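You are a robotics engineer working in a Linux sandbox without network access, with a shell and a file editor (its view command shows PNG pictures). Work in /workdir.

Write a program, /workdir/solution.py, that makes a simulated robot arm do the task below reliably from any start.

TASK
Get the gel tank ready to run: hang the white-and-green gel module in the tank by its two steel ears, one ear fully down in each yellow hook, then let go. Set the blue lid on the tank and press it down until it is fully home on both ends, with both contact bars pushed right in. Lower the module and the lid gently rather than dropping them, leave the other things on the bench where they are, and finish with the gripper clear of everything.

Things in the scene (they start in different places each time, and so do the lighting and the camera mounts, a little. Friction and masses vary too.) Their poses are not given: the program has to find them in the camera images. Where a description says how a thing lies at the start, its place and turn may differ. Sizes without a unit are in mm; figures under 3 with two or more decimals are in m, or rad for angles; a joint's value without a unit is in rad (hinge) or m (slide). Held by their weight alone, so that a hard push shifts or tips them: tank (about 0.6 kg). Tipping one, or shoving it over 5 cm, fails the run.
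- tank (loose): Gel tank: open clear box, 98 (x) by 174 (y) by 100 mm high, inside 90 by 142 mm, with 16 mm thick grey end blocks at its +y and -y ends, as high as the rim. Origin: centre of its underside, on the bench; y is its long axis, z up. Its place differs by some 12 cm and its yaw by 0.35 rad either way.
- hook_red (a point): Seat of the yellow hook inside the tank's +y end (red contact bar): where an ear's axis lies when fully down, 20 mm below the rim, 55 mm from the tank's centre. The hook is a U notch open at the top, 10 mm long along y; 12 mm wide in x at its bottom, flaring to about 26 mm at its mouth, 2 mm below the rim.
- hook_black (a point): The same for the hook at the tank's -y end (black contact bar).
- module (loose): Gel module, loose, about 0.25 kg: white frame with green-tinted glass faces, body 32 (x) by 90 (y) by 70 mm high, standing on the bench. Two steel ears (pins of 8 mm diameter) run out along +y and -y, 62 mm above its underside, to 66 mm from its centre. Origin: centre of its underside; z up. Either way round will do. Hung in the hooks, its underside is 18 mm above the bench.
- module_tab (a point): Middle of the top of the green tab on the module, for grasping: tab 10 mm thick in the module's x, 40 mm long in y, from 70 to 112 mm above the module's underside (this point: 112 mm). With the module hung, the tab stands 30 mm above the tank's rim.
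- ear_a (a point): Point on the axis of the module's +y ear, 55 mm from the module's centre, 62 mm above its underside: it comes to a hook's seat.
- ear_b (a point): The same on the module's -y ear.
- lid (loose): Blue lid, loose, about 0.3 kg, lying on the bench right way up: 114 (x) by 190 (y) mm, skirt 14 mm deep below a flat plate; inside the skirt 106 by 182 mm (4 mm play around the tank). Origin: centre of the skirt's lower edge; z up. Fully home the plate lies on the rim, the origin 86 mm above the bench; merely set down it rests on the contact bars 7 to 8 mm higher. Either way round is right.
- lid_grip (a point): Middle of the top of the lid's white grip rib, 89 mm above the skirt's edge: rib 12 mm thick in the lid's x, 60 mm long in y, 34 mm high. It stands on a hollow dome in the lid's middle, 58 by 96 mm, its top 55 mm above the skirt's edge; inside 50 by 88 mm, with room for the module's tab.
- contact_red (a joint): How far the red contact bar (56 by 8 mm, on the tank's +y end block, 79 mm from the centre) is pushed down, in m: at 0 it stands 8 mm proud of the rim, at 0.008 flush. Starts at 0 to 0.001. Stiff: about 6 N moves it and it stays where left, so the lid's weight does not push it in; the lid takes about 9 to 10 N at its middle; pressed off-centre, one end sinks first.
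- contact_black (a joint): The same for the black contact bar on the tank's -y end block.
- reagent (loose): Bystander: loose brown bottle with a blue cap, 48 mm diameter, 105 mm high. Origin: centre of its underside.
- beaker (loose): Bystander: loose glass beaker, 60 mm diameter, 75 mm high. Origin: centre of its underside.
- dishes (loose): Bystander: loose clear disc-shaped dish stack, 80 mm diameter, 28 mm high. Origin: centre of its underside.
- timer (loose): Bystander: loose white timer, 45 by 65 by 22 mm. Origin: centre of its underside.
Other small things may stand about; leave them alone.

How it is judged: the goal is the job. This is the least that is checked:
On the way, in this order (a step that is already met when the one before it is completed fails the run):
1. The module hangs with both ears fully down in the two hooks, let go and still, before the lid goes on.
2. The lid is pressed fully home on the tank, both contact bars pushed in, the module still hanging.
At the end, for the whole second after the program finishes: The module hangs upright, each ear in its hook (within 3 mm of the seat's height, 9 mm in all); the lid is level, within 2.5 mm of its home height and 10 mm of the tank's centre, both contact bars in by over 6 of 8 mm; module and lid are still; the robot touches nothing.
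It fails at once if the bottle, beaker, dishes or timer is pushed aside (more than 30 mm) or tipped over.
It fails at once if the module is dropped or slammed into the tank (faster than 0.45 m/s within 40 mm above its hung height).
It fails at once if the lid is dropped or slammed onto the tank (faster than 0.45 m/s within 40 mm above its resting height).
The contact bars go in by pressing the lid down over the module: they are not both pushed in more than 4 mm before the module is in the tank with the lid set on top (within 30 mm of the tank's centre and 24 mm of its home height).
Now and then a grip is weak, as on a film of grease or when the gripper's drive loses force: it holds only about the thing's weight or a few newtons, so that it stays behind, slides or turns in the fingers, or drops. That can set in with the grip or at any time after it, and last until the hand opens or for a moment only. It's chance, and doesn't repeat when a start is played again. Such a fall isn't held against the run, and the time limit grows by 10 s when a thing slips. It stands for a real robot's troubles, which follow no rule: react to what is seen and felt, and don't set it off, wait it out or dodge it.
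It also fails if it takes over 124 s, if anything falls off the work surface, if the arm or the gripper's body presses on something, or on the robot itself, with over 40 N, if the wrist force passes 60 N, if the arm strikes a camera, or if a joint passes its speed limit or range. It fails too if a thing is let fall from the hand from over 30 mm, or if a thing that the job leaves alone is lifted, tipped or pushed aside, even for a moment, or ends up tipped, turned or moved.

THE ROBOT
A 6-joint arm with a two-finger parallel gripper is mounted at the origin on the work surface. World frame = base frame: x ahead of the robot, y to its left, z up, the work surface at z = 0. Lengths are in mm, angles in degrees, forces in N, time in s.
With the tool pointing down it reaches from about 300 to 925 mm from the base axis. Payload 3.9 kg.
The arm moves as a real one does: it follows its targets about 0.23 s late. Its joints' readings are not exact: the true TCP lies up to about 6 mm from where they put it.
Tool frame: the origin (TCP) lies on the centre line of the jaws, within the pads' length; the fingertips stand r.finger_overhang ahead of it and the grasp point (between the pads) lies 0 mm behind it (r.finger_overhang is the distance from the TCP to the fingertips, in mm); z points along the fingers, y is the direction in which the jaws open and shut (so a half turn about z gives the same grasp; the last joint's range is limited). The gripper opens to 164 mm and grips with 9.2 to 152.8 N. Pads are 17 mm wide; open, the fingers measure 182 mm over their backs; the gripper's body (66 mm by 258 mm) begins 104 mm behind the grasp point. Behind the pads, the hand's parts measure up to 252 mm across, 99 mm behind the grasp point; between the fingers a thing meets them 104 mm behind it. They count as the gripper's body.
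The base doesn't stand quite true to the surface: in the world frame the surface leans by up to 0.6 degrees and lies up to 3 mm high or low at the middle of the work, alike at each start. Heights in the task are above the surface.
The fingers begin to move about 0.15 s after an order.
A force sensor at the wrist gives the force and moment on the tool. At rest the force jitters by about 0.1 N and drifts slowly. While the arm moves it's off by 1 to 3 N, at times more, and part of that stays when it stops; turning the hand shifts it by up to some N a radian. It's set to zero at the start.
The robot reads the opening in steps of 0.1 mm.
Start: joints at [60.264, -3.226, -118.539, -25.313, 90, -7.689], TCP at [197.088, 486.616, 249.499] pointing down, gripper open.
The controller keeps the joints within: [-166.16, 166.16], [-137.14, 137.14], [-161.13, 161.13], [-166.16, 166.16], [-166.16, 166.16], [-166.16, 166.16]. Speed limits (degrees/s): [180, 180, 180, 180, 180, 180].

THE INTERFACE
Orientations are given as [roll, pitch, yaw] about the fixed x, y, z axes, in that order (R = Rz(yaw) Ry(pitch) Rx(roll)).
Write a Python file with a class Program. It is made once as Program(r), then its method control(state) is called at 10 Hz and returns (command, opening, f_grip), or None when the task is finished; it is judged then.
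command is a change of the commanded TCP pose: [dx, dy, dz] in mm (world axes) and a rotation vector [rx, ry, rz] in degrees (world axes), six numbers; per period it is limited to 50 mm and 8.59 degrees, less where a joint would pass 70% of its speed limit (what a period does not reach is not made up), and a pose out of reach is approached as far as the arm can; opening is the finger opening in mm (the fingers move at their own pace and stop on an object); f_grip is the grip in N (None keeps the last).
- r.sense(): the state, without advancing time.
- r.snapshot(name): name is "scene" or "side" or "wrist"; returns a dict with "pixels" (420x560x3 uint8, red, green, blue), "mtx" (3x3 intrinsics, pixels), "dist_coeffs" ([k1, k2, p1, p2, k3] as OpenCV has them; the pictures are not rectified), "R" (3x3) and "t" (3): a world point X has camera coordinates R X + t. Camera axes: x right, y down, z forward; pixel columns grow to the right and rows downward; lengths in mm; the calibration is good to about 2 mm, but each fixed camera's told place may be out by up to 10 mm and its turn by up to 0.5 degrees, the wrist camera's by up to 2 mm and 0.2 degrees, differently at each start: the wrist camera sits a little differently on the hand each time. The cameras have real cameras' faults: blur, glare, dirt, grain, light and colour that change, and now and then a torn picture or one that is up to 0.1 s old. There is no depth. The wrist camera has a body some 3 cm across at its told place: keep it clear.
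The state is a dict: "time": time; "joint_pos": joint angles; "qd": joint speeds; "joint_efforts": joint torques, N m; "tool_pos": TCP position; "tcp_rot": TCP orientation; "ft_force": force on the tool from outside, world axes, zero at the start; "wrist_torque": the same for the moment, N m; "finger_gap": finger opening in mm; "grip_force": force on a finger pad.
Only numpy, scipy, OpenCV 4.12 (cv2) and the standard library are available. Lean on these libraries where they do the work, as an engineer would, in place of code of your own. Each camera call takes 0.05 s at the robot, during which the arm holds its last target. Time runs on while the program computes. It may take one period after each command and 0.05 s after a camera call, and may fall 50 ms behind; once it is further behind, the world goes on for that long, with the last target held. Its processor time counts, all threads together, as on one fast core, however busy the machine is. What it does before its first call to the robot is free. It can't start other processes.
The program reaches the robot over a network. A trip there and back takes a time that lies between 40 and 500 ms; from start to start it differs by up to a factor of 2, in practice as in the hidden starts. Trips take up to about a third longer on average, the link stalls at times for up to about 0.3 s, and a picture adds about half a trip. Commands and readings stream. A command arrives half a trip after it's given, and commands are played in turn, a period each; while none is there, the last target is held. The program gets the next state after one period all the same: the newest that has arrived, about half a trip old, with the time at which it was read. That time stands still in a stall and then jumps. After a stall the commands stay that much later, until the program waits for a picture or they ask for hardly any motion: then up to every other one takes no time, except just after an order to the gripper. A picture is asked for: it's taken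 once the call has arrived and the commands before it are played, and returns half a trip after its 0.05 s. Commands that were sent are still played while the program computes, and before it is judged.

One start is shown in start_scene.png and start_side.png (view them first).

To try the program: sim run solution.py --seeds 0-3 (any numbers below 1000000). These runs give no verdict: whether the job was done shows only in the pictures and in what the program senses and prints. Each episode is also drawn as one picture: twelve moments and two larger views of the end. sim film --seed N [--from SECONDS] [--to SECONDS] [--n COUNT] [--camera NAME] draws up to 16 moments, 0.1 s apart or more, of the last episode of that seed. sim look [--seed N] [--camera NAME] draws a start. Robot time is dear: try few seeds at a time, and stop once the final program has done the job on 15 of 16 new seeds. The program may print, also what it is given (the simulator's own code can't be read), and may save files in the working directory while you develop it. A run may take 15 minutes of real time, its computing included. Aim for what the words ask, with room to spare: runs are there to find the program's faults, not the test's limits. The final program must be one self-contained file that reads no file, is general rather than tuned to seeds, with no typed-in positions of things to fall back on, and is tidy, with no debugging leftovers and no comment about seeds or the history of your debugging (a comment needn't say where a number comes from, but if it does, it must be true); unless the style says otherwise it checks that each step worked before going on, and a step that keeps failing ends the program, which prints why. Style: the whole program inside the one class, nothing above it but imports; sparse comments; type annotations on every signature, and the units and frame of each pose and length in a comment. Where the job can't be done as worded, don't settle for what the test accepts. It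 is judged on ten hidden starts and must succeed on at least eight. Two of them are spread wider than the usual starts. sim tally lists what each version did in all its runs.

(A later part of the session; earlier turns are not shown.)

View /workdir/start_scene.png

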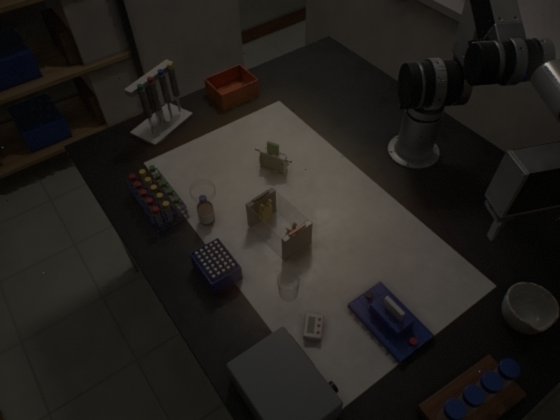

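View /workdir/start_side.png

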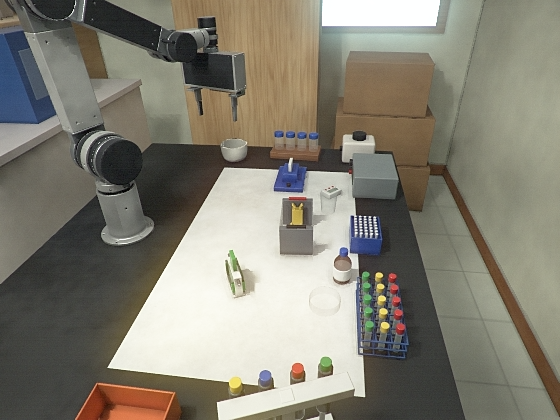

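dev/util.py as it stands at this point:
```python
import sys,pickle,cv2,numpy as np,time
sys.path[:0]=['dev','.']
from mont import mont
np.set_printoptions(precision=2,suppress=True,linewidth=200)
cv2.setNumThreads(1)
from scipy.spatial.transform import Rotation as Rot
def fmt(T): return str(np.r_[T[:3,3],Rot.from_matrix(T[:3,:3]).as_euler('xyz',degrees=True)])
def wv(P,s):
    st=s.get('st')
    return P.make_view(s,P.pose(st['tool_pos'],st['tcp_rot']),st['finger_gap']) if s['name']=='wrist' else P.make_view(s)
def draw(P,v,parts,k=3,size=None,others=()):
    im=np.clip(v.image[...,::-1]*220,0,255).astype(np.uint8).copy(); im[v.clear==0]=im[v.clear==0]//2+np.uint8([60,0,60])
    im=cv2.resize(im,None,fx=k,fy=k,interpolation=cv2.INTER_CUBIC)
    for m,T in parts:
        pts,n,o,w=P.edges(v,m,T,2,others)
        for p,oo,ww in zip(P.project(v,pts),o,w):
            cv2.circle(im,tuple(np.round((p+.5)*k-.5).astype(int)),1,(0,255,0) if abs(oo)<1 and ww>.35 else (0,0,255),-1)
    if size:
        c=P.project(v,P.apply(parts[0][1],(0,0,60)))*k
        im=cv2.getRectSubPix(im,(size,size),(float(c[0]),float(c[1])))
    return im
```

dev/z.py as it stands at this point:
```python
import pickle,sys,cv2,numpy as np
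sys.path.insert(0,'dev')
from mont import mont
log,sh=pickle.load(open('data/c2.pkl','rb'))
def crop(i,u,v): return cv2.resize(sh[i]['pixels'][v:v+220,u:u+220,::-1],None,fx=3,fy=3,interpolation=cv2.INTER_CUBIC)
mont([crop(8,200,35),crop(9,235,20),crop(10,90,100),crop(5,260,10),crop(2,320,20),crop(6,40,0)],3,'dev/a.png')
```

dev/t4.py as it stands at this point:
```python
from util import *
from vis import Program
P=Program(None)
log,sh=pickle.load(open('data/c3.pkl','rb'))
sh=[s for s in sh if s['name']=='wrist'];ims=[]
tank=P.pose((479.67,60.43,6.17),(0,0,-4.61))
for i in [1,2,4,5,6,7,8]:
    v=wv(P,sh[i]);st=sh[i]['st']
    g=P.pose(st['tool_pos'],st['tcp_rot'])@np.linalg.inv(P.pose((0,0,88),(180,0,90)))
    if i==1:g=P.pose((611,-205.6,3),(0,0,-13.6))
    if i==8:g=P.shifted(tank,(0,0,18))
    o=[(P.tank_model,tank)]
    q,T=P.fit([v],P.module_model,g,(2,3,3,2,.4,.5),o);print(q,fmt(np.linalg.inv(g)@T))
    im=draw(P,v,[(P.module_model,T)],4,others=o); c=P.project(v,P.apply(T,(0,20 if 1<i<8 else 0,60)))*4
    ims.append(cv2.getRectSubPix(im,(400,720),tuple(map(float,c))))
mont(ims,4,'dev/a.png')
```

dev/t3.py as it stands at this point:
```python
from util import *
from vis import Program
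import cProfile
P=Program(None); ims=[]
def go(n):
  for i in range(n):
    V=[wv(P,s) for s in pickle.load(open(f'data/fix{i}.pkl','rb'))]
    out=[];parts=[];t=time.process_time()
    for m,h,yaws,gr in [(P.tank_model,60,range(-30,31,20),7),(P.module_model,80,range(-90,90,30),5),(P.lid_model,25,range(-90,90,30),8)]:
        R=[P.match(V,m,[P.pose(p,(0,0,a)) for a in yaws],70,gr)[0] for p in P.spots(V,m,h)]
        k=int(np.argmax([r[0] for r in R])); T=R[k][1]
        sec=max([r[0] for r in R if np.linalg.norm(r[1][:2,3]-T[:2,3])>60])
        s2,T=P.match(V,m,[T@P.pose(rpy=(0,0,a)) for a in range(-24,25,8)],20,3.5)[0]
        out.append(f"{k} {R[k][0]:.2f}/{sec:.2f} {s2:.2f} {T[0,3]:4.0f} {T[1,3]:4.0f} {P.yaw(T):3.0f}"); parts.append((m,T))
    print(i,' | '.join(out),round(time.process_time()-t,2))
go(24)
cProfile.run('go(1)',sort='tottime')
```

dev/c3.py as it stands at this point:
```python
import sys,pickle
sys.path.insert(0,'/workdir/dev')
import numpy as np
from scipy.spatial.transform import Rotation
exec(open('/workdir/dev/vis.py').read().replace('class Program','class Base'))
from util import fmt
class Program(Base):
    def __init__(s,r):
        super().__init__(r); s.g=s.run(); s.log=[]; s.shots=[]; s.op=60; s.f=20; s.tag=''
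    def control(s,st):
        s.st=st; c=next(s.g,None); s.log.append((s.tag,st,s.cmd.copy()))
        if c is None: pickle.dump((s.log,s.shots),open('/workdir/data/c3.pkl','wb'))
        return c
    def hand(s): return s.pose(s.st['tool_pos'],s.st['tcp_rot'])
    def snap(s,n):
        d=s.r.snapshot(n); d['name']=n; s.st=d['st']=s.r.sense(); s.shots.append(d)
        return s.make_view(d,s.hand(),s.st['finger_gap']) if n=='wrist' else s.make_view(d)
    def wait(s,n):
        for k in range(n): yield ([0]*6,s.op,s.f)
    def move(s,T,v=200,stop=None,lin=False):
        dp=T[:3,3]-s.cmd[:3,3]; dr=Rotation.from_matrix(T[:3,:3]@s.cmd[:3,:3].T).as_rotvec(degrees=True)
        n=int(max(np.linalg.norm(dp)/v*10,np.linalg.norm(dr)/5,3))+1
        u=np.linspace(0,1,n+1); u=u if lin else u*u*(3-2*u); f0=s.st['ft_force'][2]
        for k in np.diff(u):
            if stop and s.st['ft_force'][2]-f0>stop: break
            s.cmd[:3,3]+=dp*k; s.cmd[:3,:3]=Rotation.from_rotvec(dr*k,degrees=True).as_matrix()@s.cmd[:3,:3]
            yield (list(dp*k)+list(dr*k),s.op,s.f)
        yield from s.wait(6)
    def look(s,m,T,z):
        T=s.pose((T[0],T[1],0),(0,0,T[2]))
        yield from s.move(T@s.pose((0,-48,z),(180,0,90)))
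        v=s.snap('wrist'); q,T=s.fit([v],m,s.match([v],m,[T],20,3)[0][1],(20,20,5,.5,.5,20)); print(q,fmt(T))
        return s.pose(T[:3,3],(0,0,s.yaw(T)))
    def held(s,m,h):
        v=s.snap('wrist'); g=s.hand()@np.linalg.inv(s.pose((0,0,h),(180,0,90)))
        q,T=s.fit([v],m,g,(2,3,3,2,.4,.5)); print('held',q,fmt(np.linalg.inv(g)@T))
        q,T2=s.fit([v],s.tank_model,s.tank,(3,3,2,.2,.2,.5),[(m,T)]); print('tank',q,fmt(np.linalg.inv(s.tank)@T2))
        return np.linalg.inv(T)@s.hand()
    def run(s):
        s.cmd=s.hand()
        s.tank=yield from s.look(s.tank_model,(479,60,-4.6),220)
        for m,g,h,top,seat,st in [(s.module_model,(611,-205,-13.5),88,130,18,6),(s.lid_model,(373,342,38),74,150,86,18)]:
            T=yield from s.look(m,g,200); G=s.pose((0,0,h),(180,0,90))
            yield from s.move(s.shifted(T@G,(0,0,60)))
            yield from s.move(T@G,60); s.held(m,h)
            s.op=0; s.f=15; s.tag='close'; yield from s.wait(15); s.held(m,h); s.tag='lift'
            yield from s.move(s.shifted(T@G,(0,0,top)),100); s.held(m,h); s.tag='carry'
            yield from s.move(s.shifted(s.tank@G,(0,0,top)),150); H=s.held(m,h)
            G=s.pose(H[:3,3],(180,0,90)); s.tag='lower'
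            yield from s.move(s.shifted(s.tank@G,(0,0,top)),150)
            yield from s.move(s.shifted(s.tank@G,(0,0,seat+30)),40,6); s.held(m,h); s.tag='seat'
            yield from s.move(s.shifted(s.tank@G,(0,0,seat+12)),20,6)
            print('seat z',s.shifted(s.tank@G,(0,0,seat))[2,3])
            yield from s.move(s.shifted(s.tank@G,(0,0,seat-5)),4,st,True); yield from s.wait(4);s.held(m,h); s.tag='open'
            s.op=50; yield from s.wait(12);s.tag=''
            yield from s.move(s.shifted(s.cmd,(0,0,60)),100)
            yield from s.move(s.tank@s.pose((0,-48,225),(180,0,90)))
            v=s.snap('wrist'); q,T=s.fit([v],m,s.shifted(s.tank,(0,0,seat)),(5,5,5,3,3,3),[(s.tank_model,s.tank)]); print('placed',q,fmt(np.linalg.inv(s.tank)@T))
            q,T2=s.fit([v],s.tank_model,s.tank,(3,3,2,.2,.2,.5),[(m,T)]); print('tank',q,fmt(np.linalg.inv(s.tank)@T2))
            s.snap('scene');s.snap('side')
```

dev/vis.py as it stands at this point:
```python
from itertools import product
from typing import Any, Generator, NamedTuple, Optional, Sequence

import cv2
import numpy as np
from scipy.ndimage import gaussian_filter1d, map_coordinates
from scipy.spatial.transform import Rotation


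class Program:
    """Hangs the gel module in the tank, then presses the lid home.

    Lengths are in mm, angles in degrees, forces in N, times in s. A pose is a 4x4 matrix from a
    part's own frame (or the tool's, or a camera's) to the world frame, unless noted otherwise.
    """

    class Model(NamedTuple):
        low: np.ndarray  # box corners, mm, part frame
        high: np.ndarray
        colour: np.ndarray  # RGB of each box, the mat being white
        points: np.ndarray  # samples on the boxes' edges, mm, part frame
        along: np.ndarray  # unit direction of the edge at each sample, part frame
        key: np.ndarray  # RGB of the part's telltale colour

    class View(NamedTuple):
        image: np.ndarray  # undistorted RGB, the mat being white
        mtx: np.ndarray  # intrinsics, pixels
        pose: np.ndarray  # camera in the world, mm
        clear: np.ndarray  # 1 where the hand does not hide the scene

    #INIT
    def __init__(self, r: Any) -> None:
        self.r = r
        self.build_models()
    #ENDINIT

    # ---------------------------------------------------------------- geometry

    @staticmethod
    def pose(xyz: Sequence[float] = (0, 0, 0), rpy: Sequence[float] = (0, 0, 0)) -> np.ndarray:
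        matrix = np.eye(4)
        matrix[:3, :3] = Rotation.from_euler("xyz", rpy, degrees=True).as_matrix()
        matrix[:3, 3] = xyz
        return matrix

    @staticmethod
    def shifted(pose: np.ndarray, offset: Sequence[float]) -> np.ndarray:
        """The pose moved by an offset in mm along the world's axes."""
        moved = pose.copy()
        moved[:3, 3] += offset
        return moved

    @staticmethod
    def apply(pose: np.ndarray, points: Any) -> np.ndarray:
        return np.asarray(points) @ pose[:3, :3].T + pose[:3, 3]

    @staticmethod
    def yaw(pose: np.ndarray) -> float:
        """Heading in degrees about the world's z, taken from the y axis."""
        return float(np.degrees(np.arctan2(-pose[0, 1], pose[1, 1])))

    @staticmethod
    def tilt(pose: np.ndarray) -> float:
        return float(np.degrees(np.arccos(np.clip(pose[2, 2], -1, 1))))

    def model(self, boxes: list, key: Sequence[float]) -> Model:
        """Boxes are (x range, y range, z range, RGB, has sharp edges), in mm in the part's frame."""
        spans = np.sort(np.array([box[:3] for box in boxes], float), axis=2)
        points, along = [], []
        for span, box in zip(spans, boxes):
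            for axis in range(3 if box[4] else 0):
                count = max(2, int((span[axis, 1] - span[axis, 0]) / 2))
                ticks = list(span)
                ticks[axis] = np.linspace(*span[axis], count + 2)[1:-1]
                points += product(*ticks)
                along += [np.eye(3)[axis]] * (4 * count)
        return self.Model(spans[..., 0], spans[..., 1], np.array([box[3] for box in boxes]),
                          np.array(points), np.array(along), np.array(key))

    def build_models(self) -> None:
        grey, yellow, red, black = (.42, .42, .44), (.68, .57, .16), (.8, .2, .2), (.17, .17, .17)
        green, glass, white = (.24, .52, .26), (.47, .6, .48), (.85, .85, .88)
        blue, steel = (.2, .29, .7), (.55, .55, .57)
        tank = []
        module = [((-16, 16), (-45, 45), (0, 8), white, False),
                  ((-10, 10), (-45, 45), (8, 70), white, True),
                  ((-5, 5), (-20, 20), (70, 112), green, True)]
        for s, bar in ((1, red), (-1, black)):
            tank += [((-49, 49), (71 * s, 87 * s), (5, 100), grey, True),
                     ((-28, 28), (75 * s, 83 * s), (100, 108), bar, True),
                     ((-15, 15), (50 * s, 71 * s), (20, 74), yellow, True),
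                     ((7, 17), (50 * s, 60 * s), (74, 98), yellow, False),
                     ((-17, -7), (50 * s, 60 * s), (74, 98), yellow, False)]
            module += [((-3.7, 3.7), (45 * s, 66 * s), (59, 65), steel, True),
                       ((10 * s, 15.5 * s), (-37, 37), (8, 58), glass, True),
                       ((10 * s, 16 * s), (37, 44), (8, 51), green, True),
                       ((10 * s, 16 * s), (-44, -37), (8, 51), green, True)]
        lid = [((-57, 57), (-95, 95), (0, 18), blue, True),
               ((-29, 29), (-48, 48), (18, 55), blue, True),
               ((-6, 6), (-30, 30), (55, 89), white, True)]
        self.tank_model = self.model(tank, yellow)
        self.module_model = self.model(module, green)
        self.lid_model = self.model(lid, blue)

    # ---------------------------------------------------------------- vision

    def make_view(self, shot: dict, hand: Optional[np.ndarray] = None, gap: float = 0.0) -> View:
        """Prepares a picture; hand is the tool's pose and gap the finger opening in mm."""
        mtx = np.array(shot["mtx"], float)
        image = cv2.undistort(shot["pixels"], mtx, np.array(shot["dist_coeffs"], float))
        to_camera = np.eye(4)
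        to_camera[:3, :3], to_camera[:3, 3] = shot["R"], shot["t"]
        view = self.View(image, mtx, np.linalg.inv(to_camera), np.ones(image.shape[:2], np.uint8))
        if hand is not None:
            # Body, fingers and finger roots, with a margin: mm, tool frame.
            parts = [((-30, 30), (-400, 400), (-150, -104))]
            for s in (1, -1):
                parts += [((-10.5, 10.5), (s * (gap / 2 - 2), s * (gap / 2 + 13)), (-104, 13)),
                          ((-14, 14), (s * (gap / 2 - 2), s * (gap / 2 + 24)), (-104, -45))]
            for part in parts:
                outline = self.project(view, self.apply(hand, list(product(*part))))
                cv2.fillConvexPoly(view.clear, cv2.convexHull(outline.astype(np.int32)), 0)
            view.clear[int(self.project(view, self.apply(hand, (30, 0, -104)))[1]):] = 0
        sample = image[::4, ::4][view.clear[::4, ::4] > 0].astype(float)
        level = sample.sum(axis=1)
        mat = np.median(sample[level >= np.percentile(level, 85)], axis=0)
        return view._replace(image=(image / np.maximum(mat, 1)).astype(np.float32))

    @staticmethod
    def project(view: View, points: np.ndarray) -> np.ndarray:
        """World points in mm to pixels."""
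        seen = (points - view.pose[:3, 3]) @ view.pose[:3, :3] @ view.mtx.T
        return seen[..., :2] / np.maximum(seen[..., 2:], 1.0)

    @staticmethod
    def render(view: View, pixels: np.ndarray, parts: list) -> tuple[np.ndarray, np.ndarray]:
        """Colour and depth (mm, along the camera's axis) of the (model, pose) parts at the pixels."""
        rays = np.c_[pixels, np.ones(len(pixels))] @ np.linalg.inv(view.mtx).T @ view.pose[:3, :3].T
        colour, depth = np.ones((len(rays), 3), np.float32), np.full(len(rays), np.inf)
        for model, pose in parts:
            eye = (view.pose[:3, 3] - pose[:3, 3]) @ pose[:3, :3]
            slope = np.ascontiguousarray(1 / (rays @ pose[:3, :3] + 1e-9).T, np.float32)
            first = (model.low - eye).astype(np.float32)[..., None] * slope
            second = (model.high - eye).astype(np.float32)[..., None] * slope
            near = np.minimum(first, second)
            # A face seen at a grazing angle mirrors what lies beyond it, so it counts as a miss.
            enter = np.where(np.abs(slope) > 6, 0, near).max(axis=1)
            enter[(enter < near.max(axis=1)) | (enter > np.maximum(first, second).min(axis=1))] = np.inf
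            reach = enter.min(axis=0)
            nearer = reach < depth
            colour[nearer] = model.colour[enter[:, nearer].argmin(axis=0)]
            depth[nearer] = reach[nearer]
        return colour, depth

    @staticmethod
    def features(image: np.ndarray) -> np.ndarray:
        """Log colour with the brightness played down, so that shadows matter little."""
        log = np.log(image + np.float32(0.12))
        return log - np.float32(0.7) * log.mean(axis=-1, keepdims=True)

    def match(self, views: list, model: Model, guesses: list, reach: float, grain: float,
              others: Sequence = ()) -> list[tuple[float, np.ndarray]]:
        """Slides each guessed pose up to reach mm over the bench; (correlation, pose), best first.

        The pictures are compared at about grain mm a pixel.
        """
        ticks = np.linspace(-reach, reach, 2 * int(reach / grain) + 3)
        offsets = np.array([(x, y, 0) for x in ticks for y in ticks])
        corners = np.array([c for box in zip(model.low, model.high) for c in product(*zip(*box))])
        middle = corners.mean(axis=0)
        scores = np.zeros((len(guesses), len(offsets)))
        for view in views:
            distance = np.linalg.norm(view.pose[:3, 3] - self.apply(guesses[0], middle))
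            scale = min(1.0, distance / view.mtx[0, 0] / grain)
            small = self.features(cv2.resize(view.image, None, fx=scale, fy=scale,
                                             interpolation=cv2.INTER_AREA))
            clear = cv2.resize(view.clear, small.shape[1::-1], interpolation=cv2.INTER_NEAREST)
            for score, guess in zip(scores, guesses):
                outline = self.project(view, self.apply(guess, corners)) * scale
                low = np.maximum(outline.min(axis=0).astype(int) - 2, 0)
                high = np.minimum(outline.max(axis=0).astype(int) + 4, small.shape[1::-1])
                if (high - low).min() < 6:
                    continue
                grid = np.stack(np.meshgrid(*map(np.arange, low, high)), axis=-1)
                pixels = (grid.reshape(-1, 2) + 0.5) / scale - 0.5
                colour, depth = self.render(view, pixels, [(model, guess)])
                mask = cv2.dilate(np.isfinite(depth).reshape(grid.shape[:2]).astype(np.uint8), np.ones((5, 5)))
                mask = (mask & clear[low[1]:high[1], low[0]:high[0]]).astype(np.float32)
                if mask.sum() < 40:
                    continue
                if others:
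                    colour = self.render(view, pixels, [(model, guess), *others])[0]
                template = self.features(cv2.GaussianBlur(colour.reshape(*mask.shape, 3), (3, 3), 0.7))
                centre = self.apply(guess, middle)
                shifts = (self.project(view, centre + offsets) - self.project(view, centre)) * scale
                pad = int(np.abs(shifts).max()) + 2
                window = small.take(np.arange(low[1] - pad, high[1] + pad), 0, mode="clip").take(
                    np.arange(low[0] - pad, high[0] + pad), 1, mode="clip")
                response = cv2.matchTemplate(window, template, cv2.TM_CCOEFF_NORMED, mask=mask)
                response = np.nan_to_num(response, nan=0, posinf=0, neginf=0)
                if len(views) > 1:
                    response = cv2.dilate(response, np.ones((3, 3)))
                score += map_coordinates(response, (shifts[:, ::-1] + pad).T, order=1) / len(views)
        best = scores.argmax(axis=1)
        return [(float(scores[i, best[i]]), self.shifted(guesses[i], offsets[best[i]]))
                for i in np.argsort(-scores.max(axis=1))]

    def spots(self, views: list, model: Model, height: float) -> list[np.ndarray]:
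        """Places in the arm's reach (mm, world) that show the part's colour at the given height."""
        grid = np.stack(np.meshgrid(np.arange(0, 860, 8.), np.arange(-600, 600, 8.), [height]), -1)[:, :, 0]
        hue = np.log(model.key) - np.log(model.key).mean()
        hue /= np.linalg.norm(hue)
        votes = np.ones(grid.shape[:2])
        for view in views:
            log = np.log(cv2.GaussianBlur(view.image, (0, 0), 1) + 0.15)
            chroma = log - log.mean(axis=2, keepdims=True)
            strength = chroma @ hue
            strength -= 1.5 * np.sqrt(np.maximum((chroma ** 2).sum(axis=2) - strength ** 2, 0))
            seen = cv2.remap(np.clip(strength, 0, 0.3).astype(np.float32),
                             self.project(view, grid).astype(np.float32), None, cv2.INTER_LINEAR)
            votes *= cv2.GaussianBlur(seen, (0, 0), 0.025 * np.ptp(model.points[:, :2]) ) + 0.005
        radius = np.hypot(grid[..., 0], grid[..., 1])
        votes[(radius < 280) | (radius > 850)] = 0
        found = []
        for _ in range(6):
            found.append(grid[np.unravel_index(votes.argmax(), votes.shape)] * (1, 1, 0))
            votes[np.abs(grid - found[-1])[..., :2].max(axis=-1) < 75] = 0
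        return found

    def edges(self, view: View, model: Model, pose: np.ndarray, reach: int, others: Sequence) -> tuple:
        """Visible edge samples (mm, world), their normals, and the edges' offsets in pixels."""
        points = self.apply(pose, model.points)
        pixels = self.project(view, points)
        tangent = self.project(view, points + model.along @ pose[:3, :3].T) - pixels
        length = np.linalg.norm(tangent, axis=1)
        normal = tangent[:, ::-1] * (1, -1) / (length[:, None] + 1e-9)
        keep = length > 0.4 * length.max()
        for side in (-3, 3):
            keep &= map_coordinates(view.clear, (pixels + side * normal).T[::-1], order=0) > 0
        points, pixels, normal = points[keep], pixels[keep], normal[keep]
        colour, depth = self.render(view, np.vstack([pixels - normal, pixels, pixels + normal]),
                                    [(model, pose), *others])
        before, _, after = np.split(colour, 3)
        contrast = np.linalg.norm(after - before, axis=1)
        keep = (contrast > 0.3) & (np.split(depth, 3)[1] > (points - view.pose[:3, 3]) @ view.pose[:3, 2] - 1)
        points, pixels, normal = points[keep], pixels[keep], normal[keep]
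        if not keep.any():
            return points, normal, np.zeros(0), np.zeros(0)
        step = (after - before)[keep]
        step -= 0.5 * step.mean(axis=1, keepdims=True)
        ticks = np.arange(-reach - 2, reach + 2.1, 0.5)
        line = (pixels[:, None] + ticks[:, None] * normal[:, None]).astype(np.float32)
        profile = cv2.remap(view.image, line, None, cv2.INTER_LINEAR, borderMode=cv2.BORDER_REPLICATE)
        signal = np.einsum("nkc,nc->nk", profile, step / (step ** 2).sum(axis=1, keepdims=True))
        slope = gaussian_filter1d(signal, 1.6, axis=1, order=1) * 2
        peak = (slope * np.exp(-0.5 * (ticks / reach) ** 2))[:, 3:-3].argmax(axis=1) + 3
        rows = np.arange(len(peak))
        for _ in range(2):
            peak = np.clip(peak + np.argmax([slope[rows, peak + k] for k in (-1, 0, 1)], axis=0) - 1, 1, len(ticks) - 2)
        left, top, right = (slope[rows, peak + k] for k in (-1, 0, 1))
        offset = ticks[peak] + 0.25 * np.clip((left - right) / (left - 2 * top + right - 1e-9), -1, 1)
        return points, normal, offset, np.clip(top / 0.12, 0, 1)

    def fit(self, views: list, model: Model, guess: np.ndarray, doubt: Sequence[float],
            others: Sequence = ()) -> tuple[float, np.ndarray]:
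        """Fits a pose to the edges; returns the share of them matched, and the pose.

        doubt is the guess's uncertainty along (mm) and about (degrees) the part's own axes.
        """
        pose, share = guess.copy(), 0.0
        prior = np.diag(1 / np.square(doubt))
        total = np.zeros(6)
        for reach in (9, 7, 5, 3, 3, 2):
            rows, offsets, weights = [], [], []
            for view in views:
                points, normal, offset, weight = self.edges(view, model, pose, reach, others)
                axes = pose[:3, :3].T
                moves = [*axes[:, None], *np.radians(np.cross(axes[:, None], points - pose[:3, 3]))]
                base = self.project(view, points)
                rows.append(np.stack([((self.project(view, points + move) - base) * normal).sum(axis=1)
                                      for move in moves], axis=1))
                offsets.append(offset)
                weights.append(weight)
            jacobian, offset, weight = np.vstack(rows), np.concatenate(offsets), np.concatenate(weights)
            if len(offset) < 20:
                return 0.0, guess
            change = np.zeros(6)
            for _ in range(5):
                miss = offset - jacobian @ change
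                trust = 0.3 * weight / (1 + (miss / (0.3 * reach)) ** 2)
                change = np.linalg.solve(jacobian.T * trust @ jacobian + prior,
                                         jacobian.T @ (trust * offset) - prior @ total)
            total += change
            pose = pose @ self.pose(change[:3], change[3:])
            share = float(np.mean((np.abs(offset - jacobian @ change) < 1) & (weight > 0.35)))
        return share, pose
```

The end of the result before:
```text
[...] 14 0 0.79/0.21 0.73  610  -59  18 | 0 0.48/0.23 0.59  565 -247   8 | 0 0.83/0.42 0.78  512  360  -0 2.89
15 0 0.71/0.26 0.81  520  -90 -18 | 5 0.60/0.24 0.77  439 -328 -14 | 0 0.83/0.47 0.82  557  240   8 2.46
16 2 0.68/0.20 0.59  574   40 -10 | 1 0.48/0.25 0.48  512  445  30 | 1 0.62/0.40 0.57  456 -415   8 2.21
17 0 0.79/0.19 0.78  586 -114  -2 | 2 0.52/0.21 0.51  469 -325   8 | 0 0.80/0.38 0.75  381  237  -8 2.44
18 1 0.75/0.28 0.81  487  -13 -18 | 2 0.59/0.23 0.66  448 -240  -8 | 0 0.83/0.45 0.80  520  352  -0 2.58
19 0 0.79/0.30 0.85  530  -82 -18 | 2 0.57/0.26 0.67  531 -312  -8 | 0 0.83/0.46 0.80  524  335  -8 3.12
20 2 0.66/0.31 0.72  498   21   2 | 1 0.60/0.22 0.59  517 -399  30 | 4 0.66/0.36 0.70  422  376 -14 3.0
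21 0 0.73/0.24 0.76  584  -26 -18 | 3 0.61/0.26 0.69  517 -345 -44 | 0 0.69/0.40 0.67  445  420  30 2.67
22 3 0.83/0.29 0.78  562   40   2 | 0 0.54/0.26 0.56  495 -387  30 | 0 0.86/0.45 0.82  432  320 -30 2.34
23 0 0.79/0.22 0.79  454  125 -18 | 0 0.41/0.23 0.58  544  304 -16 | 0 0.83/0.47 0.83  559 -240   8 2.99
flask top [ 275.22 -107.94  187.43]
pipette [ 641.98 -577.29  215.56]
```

```bash
cd /workdir; cat > dev/t5.py <<'E'
from util import *
from vis import Program
P=Program(None)
log,sh=pickle.load(open('data/c2.pkl','rb'))
T0=P.pose((611,-205.7,3.5),(0,0,-13.5)); tank=P.pose((479.67,60.43,6.17),(0,0,-4.61)); o=[(P.tank_model,tank)]
D=[(wv(P,sh[i]),T0,()) for i in (7,8,9,10)]
log,sh=pickle.load(open('data/c3.pkl','rb'))
sh=[s for s in sh if s['name']=='wrist']
for i in [1,2,4,5,8]:
    st=sh[i]['st'];g=P.pose(st['tool_pos'],st['tcp_rot'])@np.linalg.inv(P.pose((0,0,88),(180,0,90)))
    if i==1:g=T0
    if i==8:g=P.shifted(tank,(2,1.5,18))
    D.append((wv(P,sh[i]),g,o if i>4 else ()))
green,white,steel=(.24,.52,.26),(.85,.85,.88),(.55,.55,.57)
def mod(p,ge,glass):
    t=[((-16, 16), (-45, 45), (0, p['zf']), white, False),((-p['w'], p['w']), (-45, 45), (p['zf'], 70), white, True),((-5, 5), (-20, 20), (70, 112), green, True)]
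    for s in (1,-1):
        t+=[((-p['e'], p['e']), (45 * s, 66 * s), (60, 64), steel, True),((p['w'] * s, p['g'] * s), (-p['gy'], p['gy']), (p['zf'], p['zg']), glass, ge),
           ((p['w'] * s, p['x'] * s), (p['y0'], p['y1']), (p['zf'], p['z1']), green, True),((p['w'] * s, p['x'] * s), (-p['y0'], -p['y1']), (p['zf'], p['z1']), green, True)]
    return P.model(t,green)
for ge,glass in [(True,(.5,.63,.5)),(False,(.5,.63,.5))]:
    p=dict(zf=8,w=10,e=3.8,g=15,gy=37,zg=58,x=16,y0=37,y1=44,z1=51)
    def ev(p,pr=False):
        m=mod(p,ge,glass); c=[]
        for v,T,oo in D:
            q,T2=P.fit([v],m,T,(3,3,3,1,.4,1),oo); _,_,o,w=P.edges(v,m,T2,2,oo); c.append(np.mean(np.exp(-o**2/.7)*w))
            if pr: print(round(q,2),fmt(np.linalg.inv(T)@T2))
        return np.mean(c)
    b=ev(p)
    for st in (4,2,1):
        for k in p:
            for d in (st,-st):
                q=dict(p);q[k]+=d*(1 if k[0]=='z' else .3);e=ev(q)
                if e>b+.003:b,p=e,q;break
    print(ge,p,b); ev(p,True)
log,sh=pickle.load(open('data/c3.pkl','rb'))
ims=[]
for i in (6,12,22):
    f=pickle.load(open(f'data/fix{i}.pkl','rb'))
    for s in f:
        v=wv(P,s); im=cv2.resize(np.clip(v.image[...,::-1]*220,0,255).astype(np.uint8),None,fx=4,fy=4,interpolation=cv2.INTER_CUBIC)
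        for z in (0,150,175,200):
            cv2.circle(im,tuple((P.project(v,np.array([262,-100,z]))*4).astype(int)),3,(0,0,255),-1)
        ims.append(cv2.getRectSubPix(im,(300,400),tuple(map(float,P.project(v,np.array([262,-100,90]))*4))))
mont(ims,6,'dev/a.png')
E
python3 dev/t5.py
```

View /workdir/dev/a.png

```text
True {'zf': 10, 'w': 10, 'e': 4.1, 'g': 16.8, 'gy': 38.2, 'zg': 62, 'x': 16.6, 'y0': 37, 'y1': 44, 'z1': 51} 0.6131193673647415
0.79 [ 0.54  0.2  -0.25  0.19  0.04 -0.03]
0.8 [0.33 0.22 0.47 0.25 0.15 0.03]
0.77 [-0.03 -0.01 -0.51  0.36  0.15 -0.08]
0.58 [-0.74 -0.94  1.24 -0.14 -0.02  0.11]
0.85 [ 0.58  0.4   0.76  0.16 -0.04 -0.07]
0.77 [ 0.42 -0.05  1.73  0.36 -0.19  0.34]
0.74 [ 1.01 -0.51  0.37  0.08 -0.39  0.2 ]
0.72 [ 1.18 -0.82  0.01  0.24 -0.37  0.29]
0.62 [ 0.69  0.06 -0.64  0.29 -0.26  0.06]
False {'zf': 4, 'w': 10, 'e': 4.1, 'g': 15, 'gy': 37.6, 'zg': 54, 'x': 16.3, 'y0': 37, 'y1': 44, 'z1': 51} 0.5939785206532073
0.78 [ 0.12  0.26  0.64  0.2   0.27 -0.06]
0.79 [0.18 0.13 0.58 0.19 0.21 0.05]
0.74 [-0.42  0.18  0.26  0.39  0.34 -0.  ]
0.55 [ 3.64 -0.55 -0.24  0.18  0.1   0.27]
0.79 [ 0.28  0.35  0.55  0.13  0.17 -0.07]
0.77 [0.09 0.07 1.23 0.43 0.17 0.46]
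0.8 [-0.27 -0.4   0.53  0.2  -0.04 -0.62]
0.72 [ 0.07 -0.76 -0.25  0.32 -0.09 -0.47]
0.59 [0.49 0.05 0.2  0.21 0.05 0.3 ]
```

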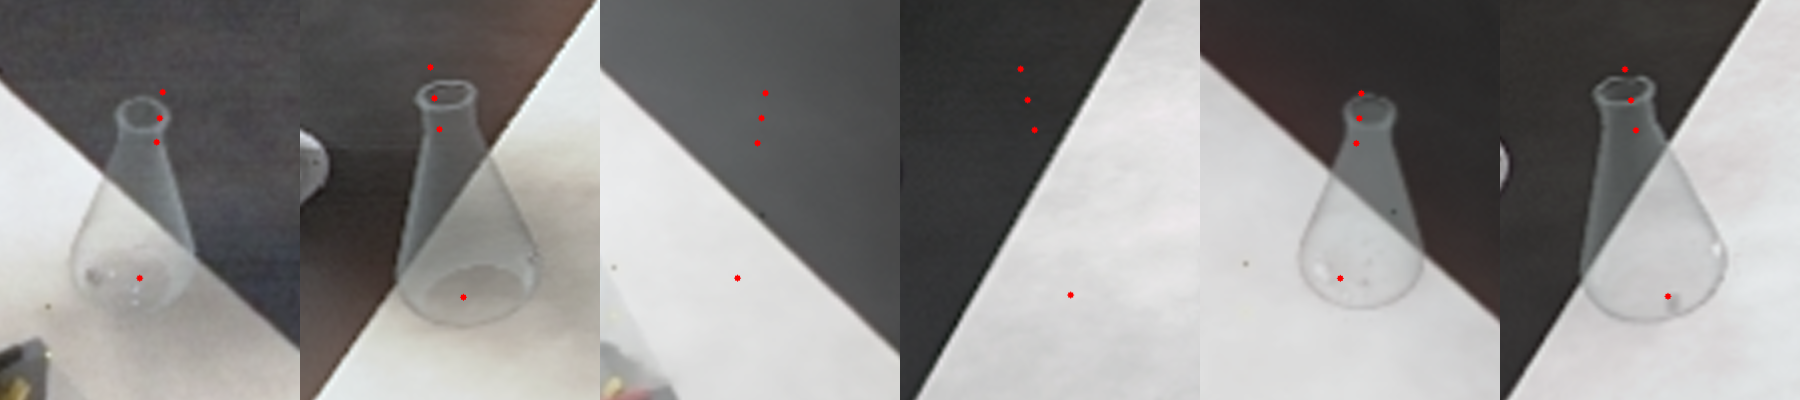

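```bash
cd /workdir; python3 - <<'E'
s=open('dev/vis.py').read()
for a,b in [("((10 * s, 15.5 * s), (-37, 37), (8, 58), glass, True)","((10 * s, 16.3 * s), (-38, 38), (10, 62), glass, True)"),("(8, 51)","(10, 51)"),("(.47, .6, .48)","(.5, .63, .5)"),("(0, 8), white","(0, 10), white"),("(8, 70)","(10, 70)"),("(-3.7, 3.7), (45 * s, 66 * s), (59, 65)","(-4, 4), (45 * s, 66 * s), (60, 64)"),("10 * s, 16 * s","10 * s, 16.3 * s")]:
    assert a in s; s=s.replace(a,b)
open('dev/vis.py','w').write(s)
a=s.index("    #INIT"); b=s.index("    #ENDINIT")+len("    #ENDINIT\n")
s=s[:a]+'''    class Part(NamedTuple):
        name: str
        model: "Program.Model"
        grip: float  # TCP above the part's origin when held, mm, part frame
        handle: float  # thickness between the pads, mm
        carry: float  # origin above the bench in transit, mm
        clear: float  # origin above the bench when just clear of the tank's top, mm
        entry: float  # origin above the bench where the last, felt, descent starts, mm
        seat: float  # origin above the bench when fully home, mm
        push: float  # force that shows that it is home, N

    class Failure(Exception):
        """The job cannot go on."""

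    class Setback(Exception):
        """A step went wrong and can be tried again."""

    PERIOD = 0.1  # s
    TRAVEL = 220.0  # height of the empty hand's TCP between places, mm, world
    OPEN = 50.0  # finger opening around a handle, mm
    SQUEEZE = 12.0  # N: light, so that a blocked part slides in the pads before the wrist is overloaded
    LEAD = 3.0  # mm that the target may run ahead of the TCP in contact (the arm gives about 10 N/mm)
    ATTEMPTS = 4

    def __init__(self, r: Any) -> None:
        self.r = r
        self.build_models()
        self.module = self.Part("module", self.module_model, 88, 10, 135, 135, 24, 18, 4)
        self.lid = self.Part("lid", self.lid_model, 75, 12, 200, 150, 103, 86, 19)
        self.state: dict = {}
        self.target = np.eye(4)  # commanded pose of the tool, mm, world
        self.tank = np.eye(4)  # mm, world
        self.opening = self.OPEN  # mm
        self.held: Optional[Program.Part] = None
        self.job = self.run()

    def control(self, state: dict) -> Optional[tuple]:
        self.state = state
        try:
            return next(self.job, None)
        except self.Failure as reason:
            print(f"Stopped at {state['time']:.0f} s: {reason}")
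            return None

    # ---------------------------------------------------------------- the job

    def run(self) -> Generator:
        self.target = self.hand()
        views = [self.snap("scene"), self.snap("side")]
        tank = self.search(views, self.tank_model, 60, [self.pose(rpy=(0, 0, a)) for a in range(-30, 31, 20)], 7)
        turns = [self.pose(rpy=(0, 0, a)) for a in range(-90, 90, 30)]
        module = self.search(views, self.module_model, 80, turns, 5)
        lid = self.search(views, self.lid_model, 25, turns, 8)
        self.target = self.hand()
        self.tank = tank
        self.tank = yield from self.inspect(self.tank_model, tank)
        yield from self.install(self.module, module)
        yield from self.install(self.lid, lid)
        print(f"Done at {self.state['time']:.0f} s: the module hangs in its hooks and the lid is home.")

    def search(self, views: list, model: Model, height: float, turns: list, grain: float) -> np.ndarray:
        found = [self.match(views, model, [self.shifted(t, spot) for t in turns], 70, grain)[0]
                 for spot in self.spots(views, model, height)]
        pose = max(found, key=itemgetter(0))[1]
        span = 20 if model is self.tank_model else 90
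        return self.match(views, model, [pose @ self.pose(rpy=(0, 0, a)) for a in range(-span, span + 1, 10)], 24, 3.5)[0][1]

    def inspect(self, model: Model, guess: np.ndarray) -> Generator:
        for _ in range(3):
            yield from self.travel(self.grasp(guess, self.TRAVEL) @ self.pose((-48, 0, 0)))
            view = self.snap("wrist")
            score, pose = self.match([view], model, [guess @ self.pose(rpy=(0, 0, a)) for a in range(-10, 11, 5)], 30, 2.5)[0]
            share, pose = self.fit([view], model, pose, (20, 20, 6, .5, .5, 20))
            if share > 0.35:
                return self.pose(pose[:3, 3], (0, 0, self.yaw(pose)))
        raise self.Failure("not found")

    def install(self, part: Part, guess: np.ndarray) -> Generator:
        for _ in range(self.ATTEMPTS):
            pose = yield from self.inspect(part.model, guess)
            try:
                yield from self.pick(part, pose)
                yield from self.place(part)
                yield from self.let_go()
                if (yield from self.verify(part)):
                    return
                raise self.Failure("verify")
            except self.Setback as reason:
                print(f"{self.state['time']:.0f} s: {reason}")
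                yield from self.let_go()
        raise self.Failure("attempts")

    def pick(self, part: Part, pose: np.ndarray) -> Generator:
        grasp = self.grasp(pose, part.grip)
        yield from self.move(self.shifted(grasp, (0, 0, 55)))
        if not (yield from self.move(grasp, 70, guard=8)):
            raise self.Setback(f"the fingers struck something on the way to the {part.name}")
        yield from self.settle()
        yield from self.set_fingers(0)
        if abs(self.state["finger_gap"] - part.handle) > 2.5:
            raise self.Setback(f"the fingers missed the {part.name}'s handle")
        self.held = part
        yield from self.move(self.shifted(self.target, (0, 0, part.carry)), 160)

    def place(self, part: Part) -> Generator:
        nominal = self.pose((0, 0, part.grip), (180, 0, 90))  # tool in the part's frame, mm
        hold = nominal
        yield from self.move(self.shifted(self.tank, (0, 0, part.carry)) @ hold, 250)
        for height in (part.clear, part.entry):
            yield from self.settle()
            view = self.snap("wrist")
            others = [(self.tank_model, self.tank)]
            share, pose = self.fit([view], part.model, self.hand() @ np.linalg.inv(hold), (2, 3, 3, 2, .4, .4), others)
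            hold = self.shifted(nominal, (np.linalg.inv(pose) @ self.hand())[:3, 3] - nominal[:3, 3])
            goal = self.shifted(self.tank, (0, 0, part.clear if height == part.clear else height)) @ hold
            yield from self.move(self.shifted(goal, (0, 0, self.target[2, 3] - goal[2, 3])))
            if height == part.clear:
                goal = self.shifted(self.tank, (0, 0, part.entry + 24)) @ hold
            if not (yield from self.move(goal, 60 if height == part.clear else 25, guard=6)):
                raise self.Setback(f"the {part.name} was blocked")
        yield from self.settle()
        self.held = None
        home = (self.shifted(self.tank, (0, 0, part.seat)) @ hold)[2, 3]
        yield from self.press(part.push, home - 30)
        print("pressed", self.state["tool_pos"][2] - home)

    def verify(self, part: Part) -> Generator:
        yield from self.travel(self.grasp(self.tank, self.TRAVEL + 20) @ self.pose((-48, 0, 0)))
        view = self.snap("wrist")
        pose = self.shifted(self.tank, (0, 0, part.seat))
        share, pose = self.fit([view], part.model, pose, (5, 5, 5, 3, 3, 3), [(self.tank_model, self.tank)])
        if part is self.module:
            share, tank = self.fit([view], self.tank_model, self.tank, (5, 5, 2, .3, .3, 3), [(part.model, pose)])
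            self.tank = self.pose(tank[:3, 3], (0, 0, self.yaw(tank)))
        print("verify", np.round((np.linalg.inv(self.tank) @ pose)[:3, 3] - (0, 0, part.seat), 1), round(self.tilt(pose), 1))
        return True

    # ---------------------------------------------------------------- motion

    def hand(self) -> np.ndarray:
        return self.pose(self.state["tool_pos"], self.state["tcp_rot"])

    def wrist_angle(self, tool: np.ndarray) -> float:
        """About what the last joint reads, in degrees, with the tool at this pose."""
        bearing = np.degrees(np.arctan2(tool[1, 3], tool[0, 3])) - 8
        return float((bearing - self.yaw(tool)) % 360 - 180)

    def grasp(self, pose: np.ndarray, height: float) -> np.ndarray:
        """The tool's pose height mm up a part's z axis, the jaws across its x, the wrist in range."""
        options = [pose @ self.pose((0, 0, height), (180, 0, turn)) for turn in (90, -90)]
        return options[int(np.argmin([abs(self.wrist_angle(tool) + 62) for tool in options]))]

    def step(self, target: np.ndarray) -> Generator:
        """Commands one period."""
        turn = Rotation.from_matrix(target[:3, :3] @ self.target[:3, :3].T).as_rotvec(degrees=True)
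        command = [*(target[:3, 3] - self.target[:3, 3]), *turn]
        self.target = target
        yield command, self.opening, self.SQUEEZE
        if self.held and self.state["finger_gap"] < self.held.handle / 2:
            raise self.Setback(f"the {self.held.name} slipped out of the fingers")

    def move(self, goal: np.ndarray, speed: float = 350.0, guard: float = np.inf) -> Generator:
        """Moves in a straight line at up to speed mm/s; False if a push of guard N stopped it."""
        flip = self.pose(rpy=(180, 0, 0))
        start, end = (np.r_[p[:3, 3], Rotation.from_matrix((p @ flip)[:3, :3]).as_euler("xyz", degrees=True)]
                      for p in (self.target, goal))
        # Turn whichever way round keeps the last joint within its range.
        turn = self.wrist_angle(self.target) - self.wrist_angle(goal)
        end[5] -= 360 * np.round((end[5] - start[5] - turn) / 360)
        distance, angle = np.linalg.norm(end[:3] - start[:3]), np.abs(end[3:] - start[3:]).max()
        duration = max(1.5 * distance / speed, np.sqrt(distance / 130), 1.5 * angle / 70, 0.2)
        force = self.state["ft_force"][2]
        for u in np.linspace(0, 1, int(np.ceil(duration / self.PERIOD)) + 1)[1:]:
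            point = start + (end - start) * u * u * (3 - 2 * u)
            yield from self.step(self.pose(point[:3], point[3:]) @ flip)
            if self.state["ft_force"][2] - force > guard:
                yield from self.step(self.shifted(self.target, self.state["tool_pos"] - self.target[:3, 3]))
                return False
        return True

    def settle(self) -> Generator:
        """Waits until the readings show the arm at rest on its target."""
        for count in range(20):
            yield from self.step(self.target)
            miss = np.linalg.norm(self.state["tool_pos"] - self.target[:3, 3])
            if count >= 4 and miss < 1.5 and np.abs(self.state["qd"]).max() < 0.5:
                break

    def travel(self, goal: np.ndarray) -> Generator:
        if self.target[2, 3] < self.TRAVEL - 15:
            yield from self.move(self.shifted(self.target, (0, 0, self.TRAVEL - self.target[2, 3])))
        yield from self.move(goal)
        yield from self.settle()

    def set_fingers(self, opening: float) -> Generator:
        """Orders an opening in mm and waits until the fingers are there or grip something."""
        self.opening = opening
        for _ in range(30):
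            before = self.state
            yield from self.step(self.target)
            gap = self.state["finger_gap"]
            stalled = self.state["time"] > before["time"] and abs(gap - before["finger_gap"]) < 0.3
            if abs(gap - opening) < 1 or (gap > opening and stalled and self.state["grip_force"] > 0.5):
                break

    def press(self, force: float, floor: float) -> Generator:
        """Feels downward until it meets force N or the TCP is down to floor mm, then eases off."""
        zero, count = min(self.state["ft_force"][2], 0) if force < 10 else 0, 0
        for _ in range(120):
            height = self.state["tool_pos"][2]
            count = count + 1 if self.state["ft_force"][2] - zero > force else 0
            if count >= (1 if force < 10 else 3) or height < floor:
                break
            drop = np.clip(self.target[2, 3] - height + self.LEAD, 0, 0.6)
            yield from self.step(self.shifted(self.target, (0, 0, -drop)))
        yield from self.step(self.shifted(self.target, (0, 0, self.state["tool_pos"][2] - 0.6 - self.target[2, 3])))
        yield from self.settle()

    def let_go(self) -> Generator:
        self.held = None
        yield from self.set_fingers(self.OPEN)
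        yield from self.move(self.shifted(self.target, (0, 0, 45)), 150)

    def snap(self, camera: str) -> View:
        shot = self.r.snapshot(camera)
        self.state = self.r.sense()
        if camera != "wrist":
            return self.make_view(shot)
        return self.make_view(shot, self.hand(), self.state["finger_gap"])
'''+s[b:]
s=s.replace("from itertools import product\n","from itertools import product\nfrom operator import itemgetter\n")
open('solution.py','w').write(s)
E
cat > dev/mk.py <<'E'
# builds dev/run.py: the solution plus logging (and optional fault injection from a second file)
import sys
s=open('/workdir/solution.py').read()
s+='''

import pickle as _pk
_Base=Program
def _f(T): return ' '.join(f'{x:.1f}' for x in np.r_[T[:3,3],Rotation.from_matrix(T[:3,:3]).as_euler('xyz',degrees=True)])
class _R:
    def __init__(s,r): s.r=r; s.shots=[]; s.finger_overhang=r.finger_overhang
    def sense(s): return s.r.sense()
    def snapshot(s,n):
        d=s.r.snapshot(n); e=dict(d); e['name']=n; e['st']=s.r.sense(); s.shots.append(e); return d
class _Log(_Base):
    def __init__(s,r):
        s.log=[]; s.fits=[]; s.weak=False; super().__init__(_R(r))
    def nm(s,m): return 'tank' if m is s.tank_model else 'mod' if m is s.module_model else 'lid'
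    def fit(s,views,model,guess,doubt,others=()):
        q,T=super().fit(views,model,guess,doubt,others)
        s.fits.append((len(s.r.shots)-1,s.nm(model),guess,doubt,[(s.nm(m),p) for m,p in others],q,T))
        if VERB: print(f"  {s.state['time']:.1f} fit {s.nm(model)} {q:.2f} [{_f(T)}] d[{_f(np.linalg.inv(guess)@T)}]")
        return q,T
    def control(s,st):
        try: c=super().control(st)
        except Exception:
            import traceback; print(traceback.format_exc()[-1500:]); c=None
        s.log.append((st,s.target.copy(),s.opening,s.held.name if s.held else None))
        w=bool(s.held) and st['grip_force']<0.7*s.SQUEEZE and st['finger_gap']>5
        if w and not s.weak: print('  low grip force',round(st['time'],1),round(st['grip_force'],1))
        s.weak=w
        if c is None:
            k=int(s.r.shots[0]['pixels'].astype(np.int64).sum()%1000000)
            _pk.dump((s.log,s.r.shots,s.fits),open(f'/workdir/data/r_{k}.pkl','wb')); print('  id',k)
        return c
VERB=True
Program=_Log
'''
if len(sys.argv)>1: s+=open(sys.argv[1]).read()
open('/workdir/dev/run.py','w').write(s)
E
python3 dev/mk.py; time sim run dev/run.py --seeds 0-3
```

```text
seed 0: ran (62.65 s, 0.83 s of it while the program computed)
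  peaks (forces smoothed over 0.04 s; joint_speed as a share of its limit): {'wrist_N': 22.32, 'joint_speed': 0.28}
  printed:
      5.6 fit tank 0.81 [487.5 18.6 5.5 0.2 -0.0 -19.0] d[-0.2 -1.2 5.5 0.2 -0.0 1.0]
      8.5 fit mod 0.76 [493.1 293.0 7.8 0.2 -0.1 12.3] d[-1.7 1.1 7.8 0.2 -0.1 -2.7]
      16.9 fit mod 0.88 [488.0 18.9 142.8 0.3 -0.3 -19.0] d[0.3 -0.0 1.8 0.3 -0.2 -0.0]
      20.6 fit mod 0.84 [488.3 19.5 54.6 0.7 -0.3 -18.9] d[0.4 0.7 0.6 0.6 -0.3 0.1]
    pressed 3.719967498664218
      30.0 fit mod 0.80 [488.4 19.5 25.1 0.2 0.1 -18.9] d[0.6 1.2 1.6 0.2 0.1 0.0]
      30.0 fit tank 0.81 [487.4 18.4 5.4 0.1 0.0 -19.0] d[-0.0 -0.2 -0.0 0.1 0.0 0.0]
    verify [0.6 1.4 1.6] 0.2
      33.1 fit lid 0.81 [473.8 -314.6 4.9 -0.2 -0.5 -13.2] d[-0.8 -1.4 4.9 -0.2 -0.5 1.8]
      42.3 fit lid 0.96 [488.0 17.8 203.2 0.2 -0.1 -18.9] d[0.7 -0.9 -2.8 0.1 -0.1 0.0]
      45.5 fit lid 0.97 [488.0 19.0 133.2 0.3 -0.2 -18.9] d[0.3 0.2 0.2 0.2 -0.1 0.1]
    pressed -1.285399161367593
      61.2 fit lid 0.92 [488.4 19.6 90.3 0.0 -0.3 -18.9] d[0.6 1.4 -1.1 0.0 -0.3 0.1]
    verify [ 0.6  1.4 -1.1] 0.3
    Done at 61 s: the module hangs in its hooks and the lid is home.
      id 888800
seed 1: ran (69.32 s, 0.9 s of it while the program computed)
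  peaks (forces smoothed over 0.04 s; joint_speed as a share of its limit): {'wrist_N': 19.43, 'joint_speed': 0.33}
  printed:
      6.4 fit tank 0.70 [622.4 52.9 5.0 0.3 -0.1 18.5] d[-2.9 -0.1 5.0 0.3 -0.1 -1.5]
      9.5 fit mod 0.88 [465.8 185.4 5.4 0.1 0.2 -9.7] d[0.4 2.5 5.4 0.1 0.2 0.3]
      17.8 fit mod 0.88 [621.6 53.0 142.1 0.7 -0.3 18.6] d[-1.1 -0.0 1.4 0.7 -0.2 0.1]
      21.8 fit mod 0.82 [622.9 53.7 54.0 0.2 -0.2 18.5] d[0.3 0.3 0.4 0.1 -0.2 0.0]
    pressed 1.6093939608020946
      31.9 fit mod 0.77 [623.6 54.4 23.6 0.4 -0.3 18.4] d[1.6 1.1 0.6 0.4 -0.3 -0.0]
      31.9 fit tank 0.71 [622.4 52.8 5.2 0.2 -0.0 18.4] d[-0.1 0.0 0.2 0.2 -0.0 -0.0]
    verify [1.7 1.1 0.4] 0.5
      35.2 fit lid 0.86 [533.1 -310.0 4.4 -0.1 -0.6 7.1] d[-0.6 2.0 4.4 -0.1 -0.6 2.1]
      45.1 fit lid 0.89 [621.6 52.6 203.8 0.6 -0.3 18.4] d[-1.1 -0.4 -2.1 0.5 -0.2 -0.0]
      48.6 fit lid 0.90 [622.7 54.1 132.9 0.7 -0.2 18.4] d[0.4 0.7 0.0 0.6 -0.2 -0.0]
    pressed -1.1127182140552634
      67.8 fit lid 0.94 [623.7 54.5 90.4 0.0 -0.8 18.5] d[1.8 1.2 -0.8 0.0 -0.8 0.0]
    verify [ 1.8  1.2 -0.8] 0.8
    Done at 68 s: the module hangs in its hooks and the lid is home.
      id 335273
seed 2: ran (72.2 s, 0.9 s of it while the program computed)
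  peaks (forces smoothed over 0.04 s; joint_speed as a share of its limit): {'wrist_N': 18.32, 'joint_speed': 0.24}
  printed:
      6.7 fit tank 0.74 [606.3 18.2 4.2 0.2 -0.0 -16.1] d[0.4 1.3 4.2 0.2 -0.0 -1.1]
      10.2 fit mod 0.84 [465.1 408.4 7.9 0.2 -0.1 -22.1] d[-1.1 2.6 7.9 0.2 -0.1 -2.1]
      20.0 fit mod 0.92 [606.8 18.3 141.0 0.4 -0.1 -16.0] d[0.4 -0.4 1.2 0.3 -0.1 0.0]
      24.1 fit mod 0.84 [606.7 19.0 54.0 0.1 -0.1 -16.0] d[0.1 0.3 1.2 -0.0 -0.1 0.0]
    pressed 4.262932353397758
      34.0 fit mod 0.77 [608.6 19.6 24.4 1.0 -0.5 -16.0] d[1.8 2.0 2.2 1.0 -0.5 0.1]
      34.0 fit tank 0.72 [606.3 18.1 4.2 0.1 -0.0 -16.1] d[0.1 -0.1 0.1 0.1 -0.0 -0.0]
    verify [1.7 2.1 2.2] 1.1
      37.3 fit lid 0.99 [486.8 -251.5 3.4 -0.1 -0.3 -17.2] d[0.7 0.5 3.4 -0.1 -0.3 -2.2]
      47.3 fit lid 0.89 [607.1 17.6 203.5 0.7 -0.2 -16.1] d[0.8 -0.8 -1.3 0.6 -0.2 -0.1]
      50.9 fit lid 0.95 [607.0 19.3 131.8 0.7 -0.1 -16.1] d[0.2 0.8 -0.1 0.6 -0.1 -0.0]
    pressed -0.6551648850820015
      70.7 fit lid 0.95 [608.0 19.6 89.9 0.1 -0.3 -16.2] d[1.2 1.9 -0.3 0.1 -0.3 -0.1]
    verify [ 1.2  1.9 -0.3] 0.3
    Done at 71 s: the module hangs in its hooks and the lid is home.
      id 212918
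seed 3: ran (68.32 s, 1.35 s of it while the program computed)
  peaks (forces smoothed over 0.04 s; joint_speed as a share of its limit): {'wrist_N': 21.07, 'joint_speed': 0.3}
  printed:
      6.8 fit tank 0.74 [529.7 32.3 5.8 0.3 0.1 3.7] d[0.1 0.7 5.8 0.3 0.1 -1.3]
      9.8 fit mod 0.65 [552.6 228.3 5.3 0.2 0.0 -16.1] d[1.1 2.2 5.3 0.2 0.0 -1.1]
      18.4 fit mod 0.83 [530.2 32.2 142.9 0.3 -0.1 3.8] d[0.3 -0.6 1.5 0.3 -0.1 0.1]
      22.7 fit mod 0.70 [529.9 32.6 55.6 -0.3 -0.1 3.8] d[0.0 -0.2 1.3 -0.3 -0.1 0.1]
    pressed 1.7962353332096797
      33.0 fit mod 0.71 [530.9 33.1 23.3 0.2 -0.4 3.8] d[1.2 0.7 -0.5 0.2 -0.4 0.1]
      33.0 fit tank 0.77 [529.7 32.2 5.7 0.1 0.0 3.7] d[0.0 -0.1 -0.1 0.1 0.0 0.0]
    verify [ 1.2  0.8 -0.3] 0.4
      36.4 fit lid 0.71 [407.3 -251.7 14.6 -0.3 0.7 18.9] d[-1.4 -0.8 14.6 -0.3 0.7 -1.1]
      46.0 fit lid 0.98 [530.1 33.8 195.4 0.1 0.1 3.7] d[0.2 1.0 -10.9 0.0 0.1 0.0]
      49.4 fit lid 0.97 [529.8 32.9 132.8 0.4 0.1 3.7] d[-0.1 0.2 -0.4 0.4 0.1 0.0]
    pressed -0.8435843535103515
      66.8 fit lid 0.99 [530.5 33.7 90.9 0.2 0.1 3.7] d[0.9 1.4 -0.8 0.2 0.1 -0.0]
    verify [ 0.9  1.4 -0.8] 0.2
    Done at 67 s: the module hangs in its hooks and the lid is home.
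      id 677079
seed 0 drawn, picture: /workdir/pics/film_31_0.png
seed 1 drawn, picture: /workdir/pics/film_31_1.png
seed 2 drawn, picture: /workdir/pics/film_31_2.png
seed 3 drawn, picture: /workdir/pics/film_31_3.png
4 run

real	2m24.067s
user	0m0.065s
sys	0m0.023s
```

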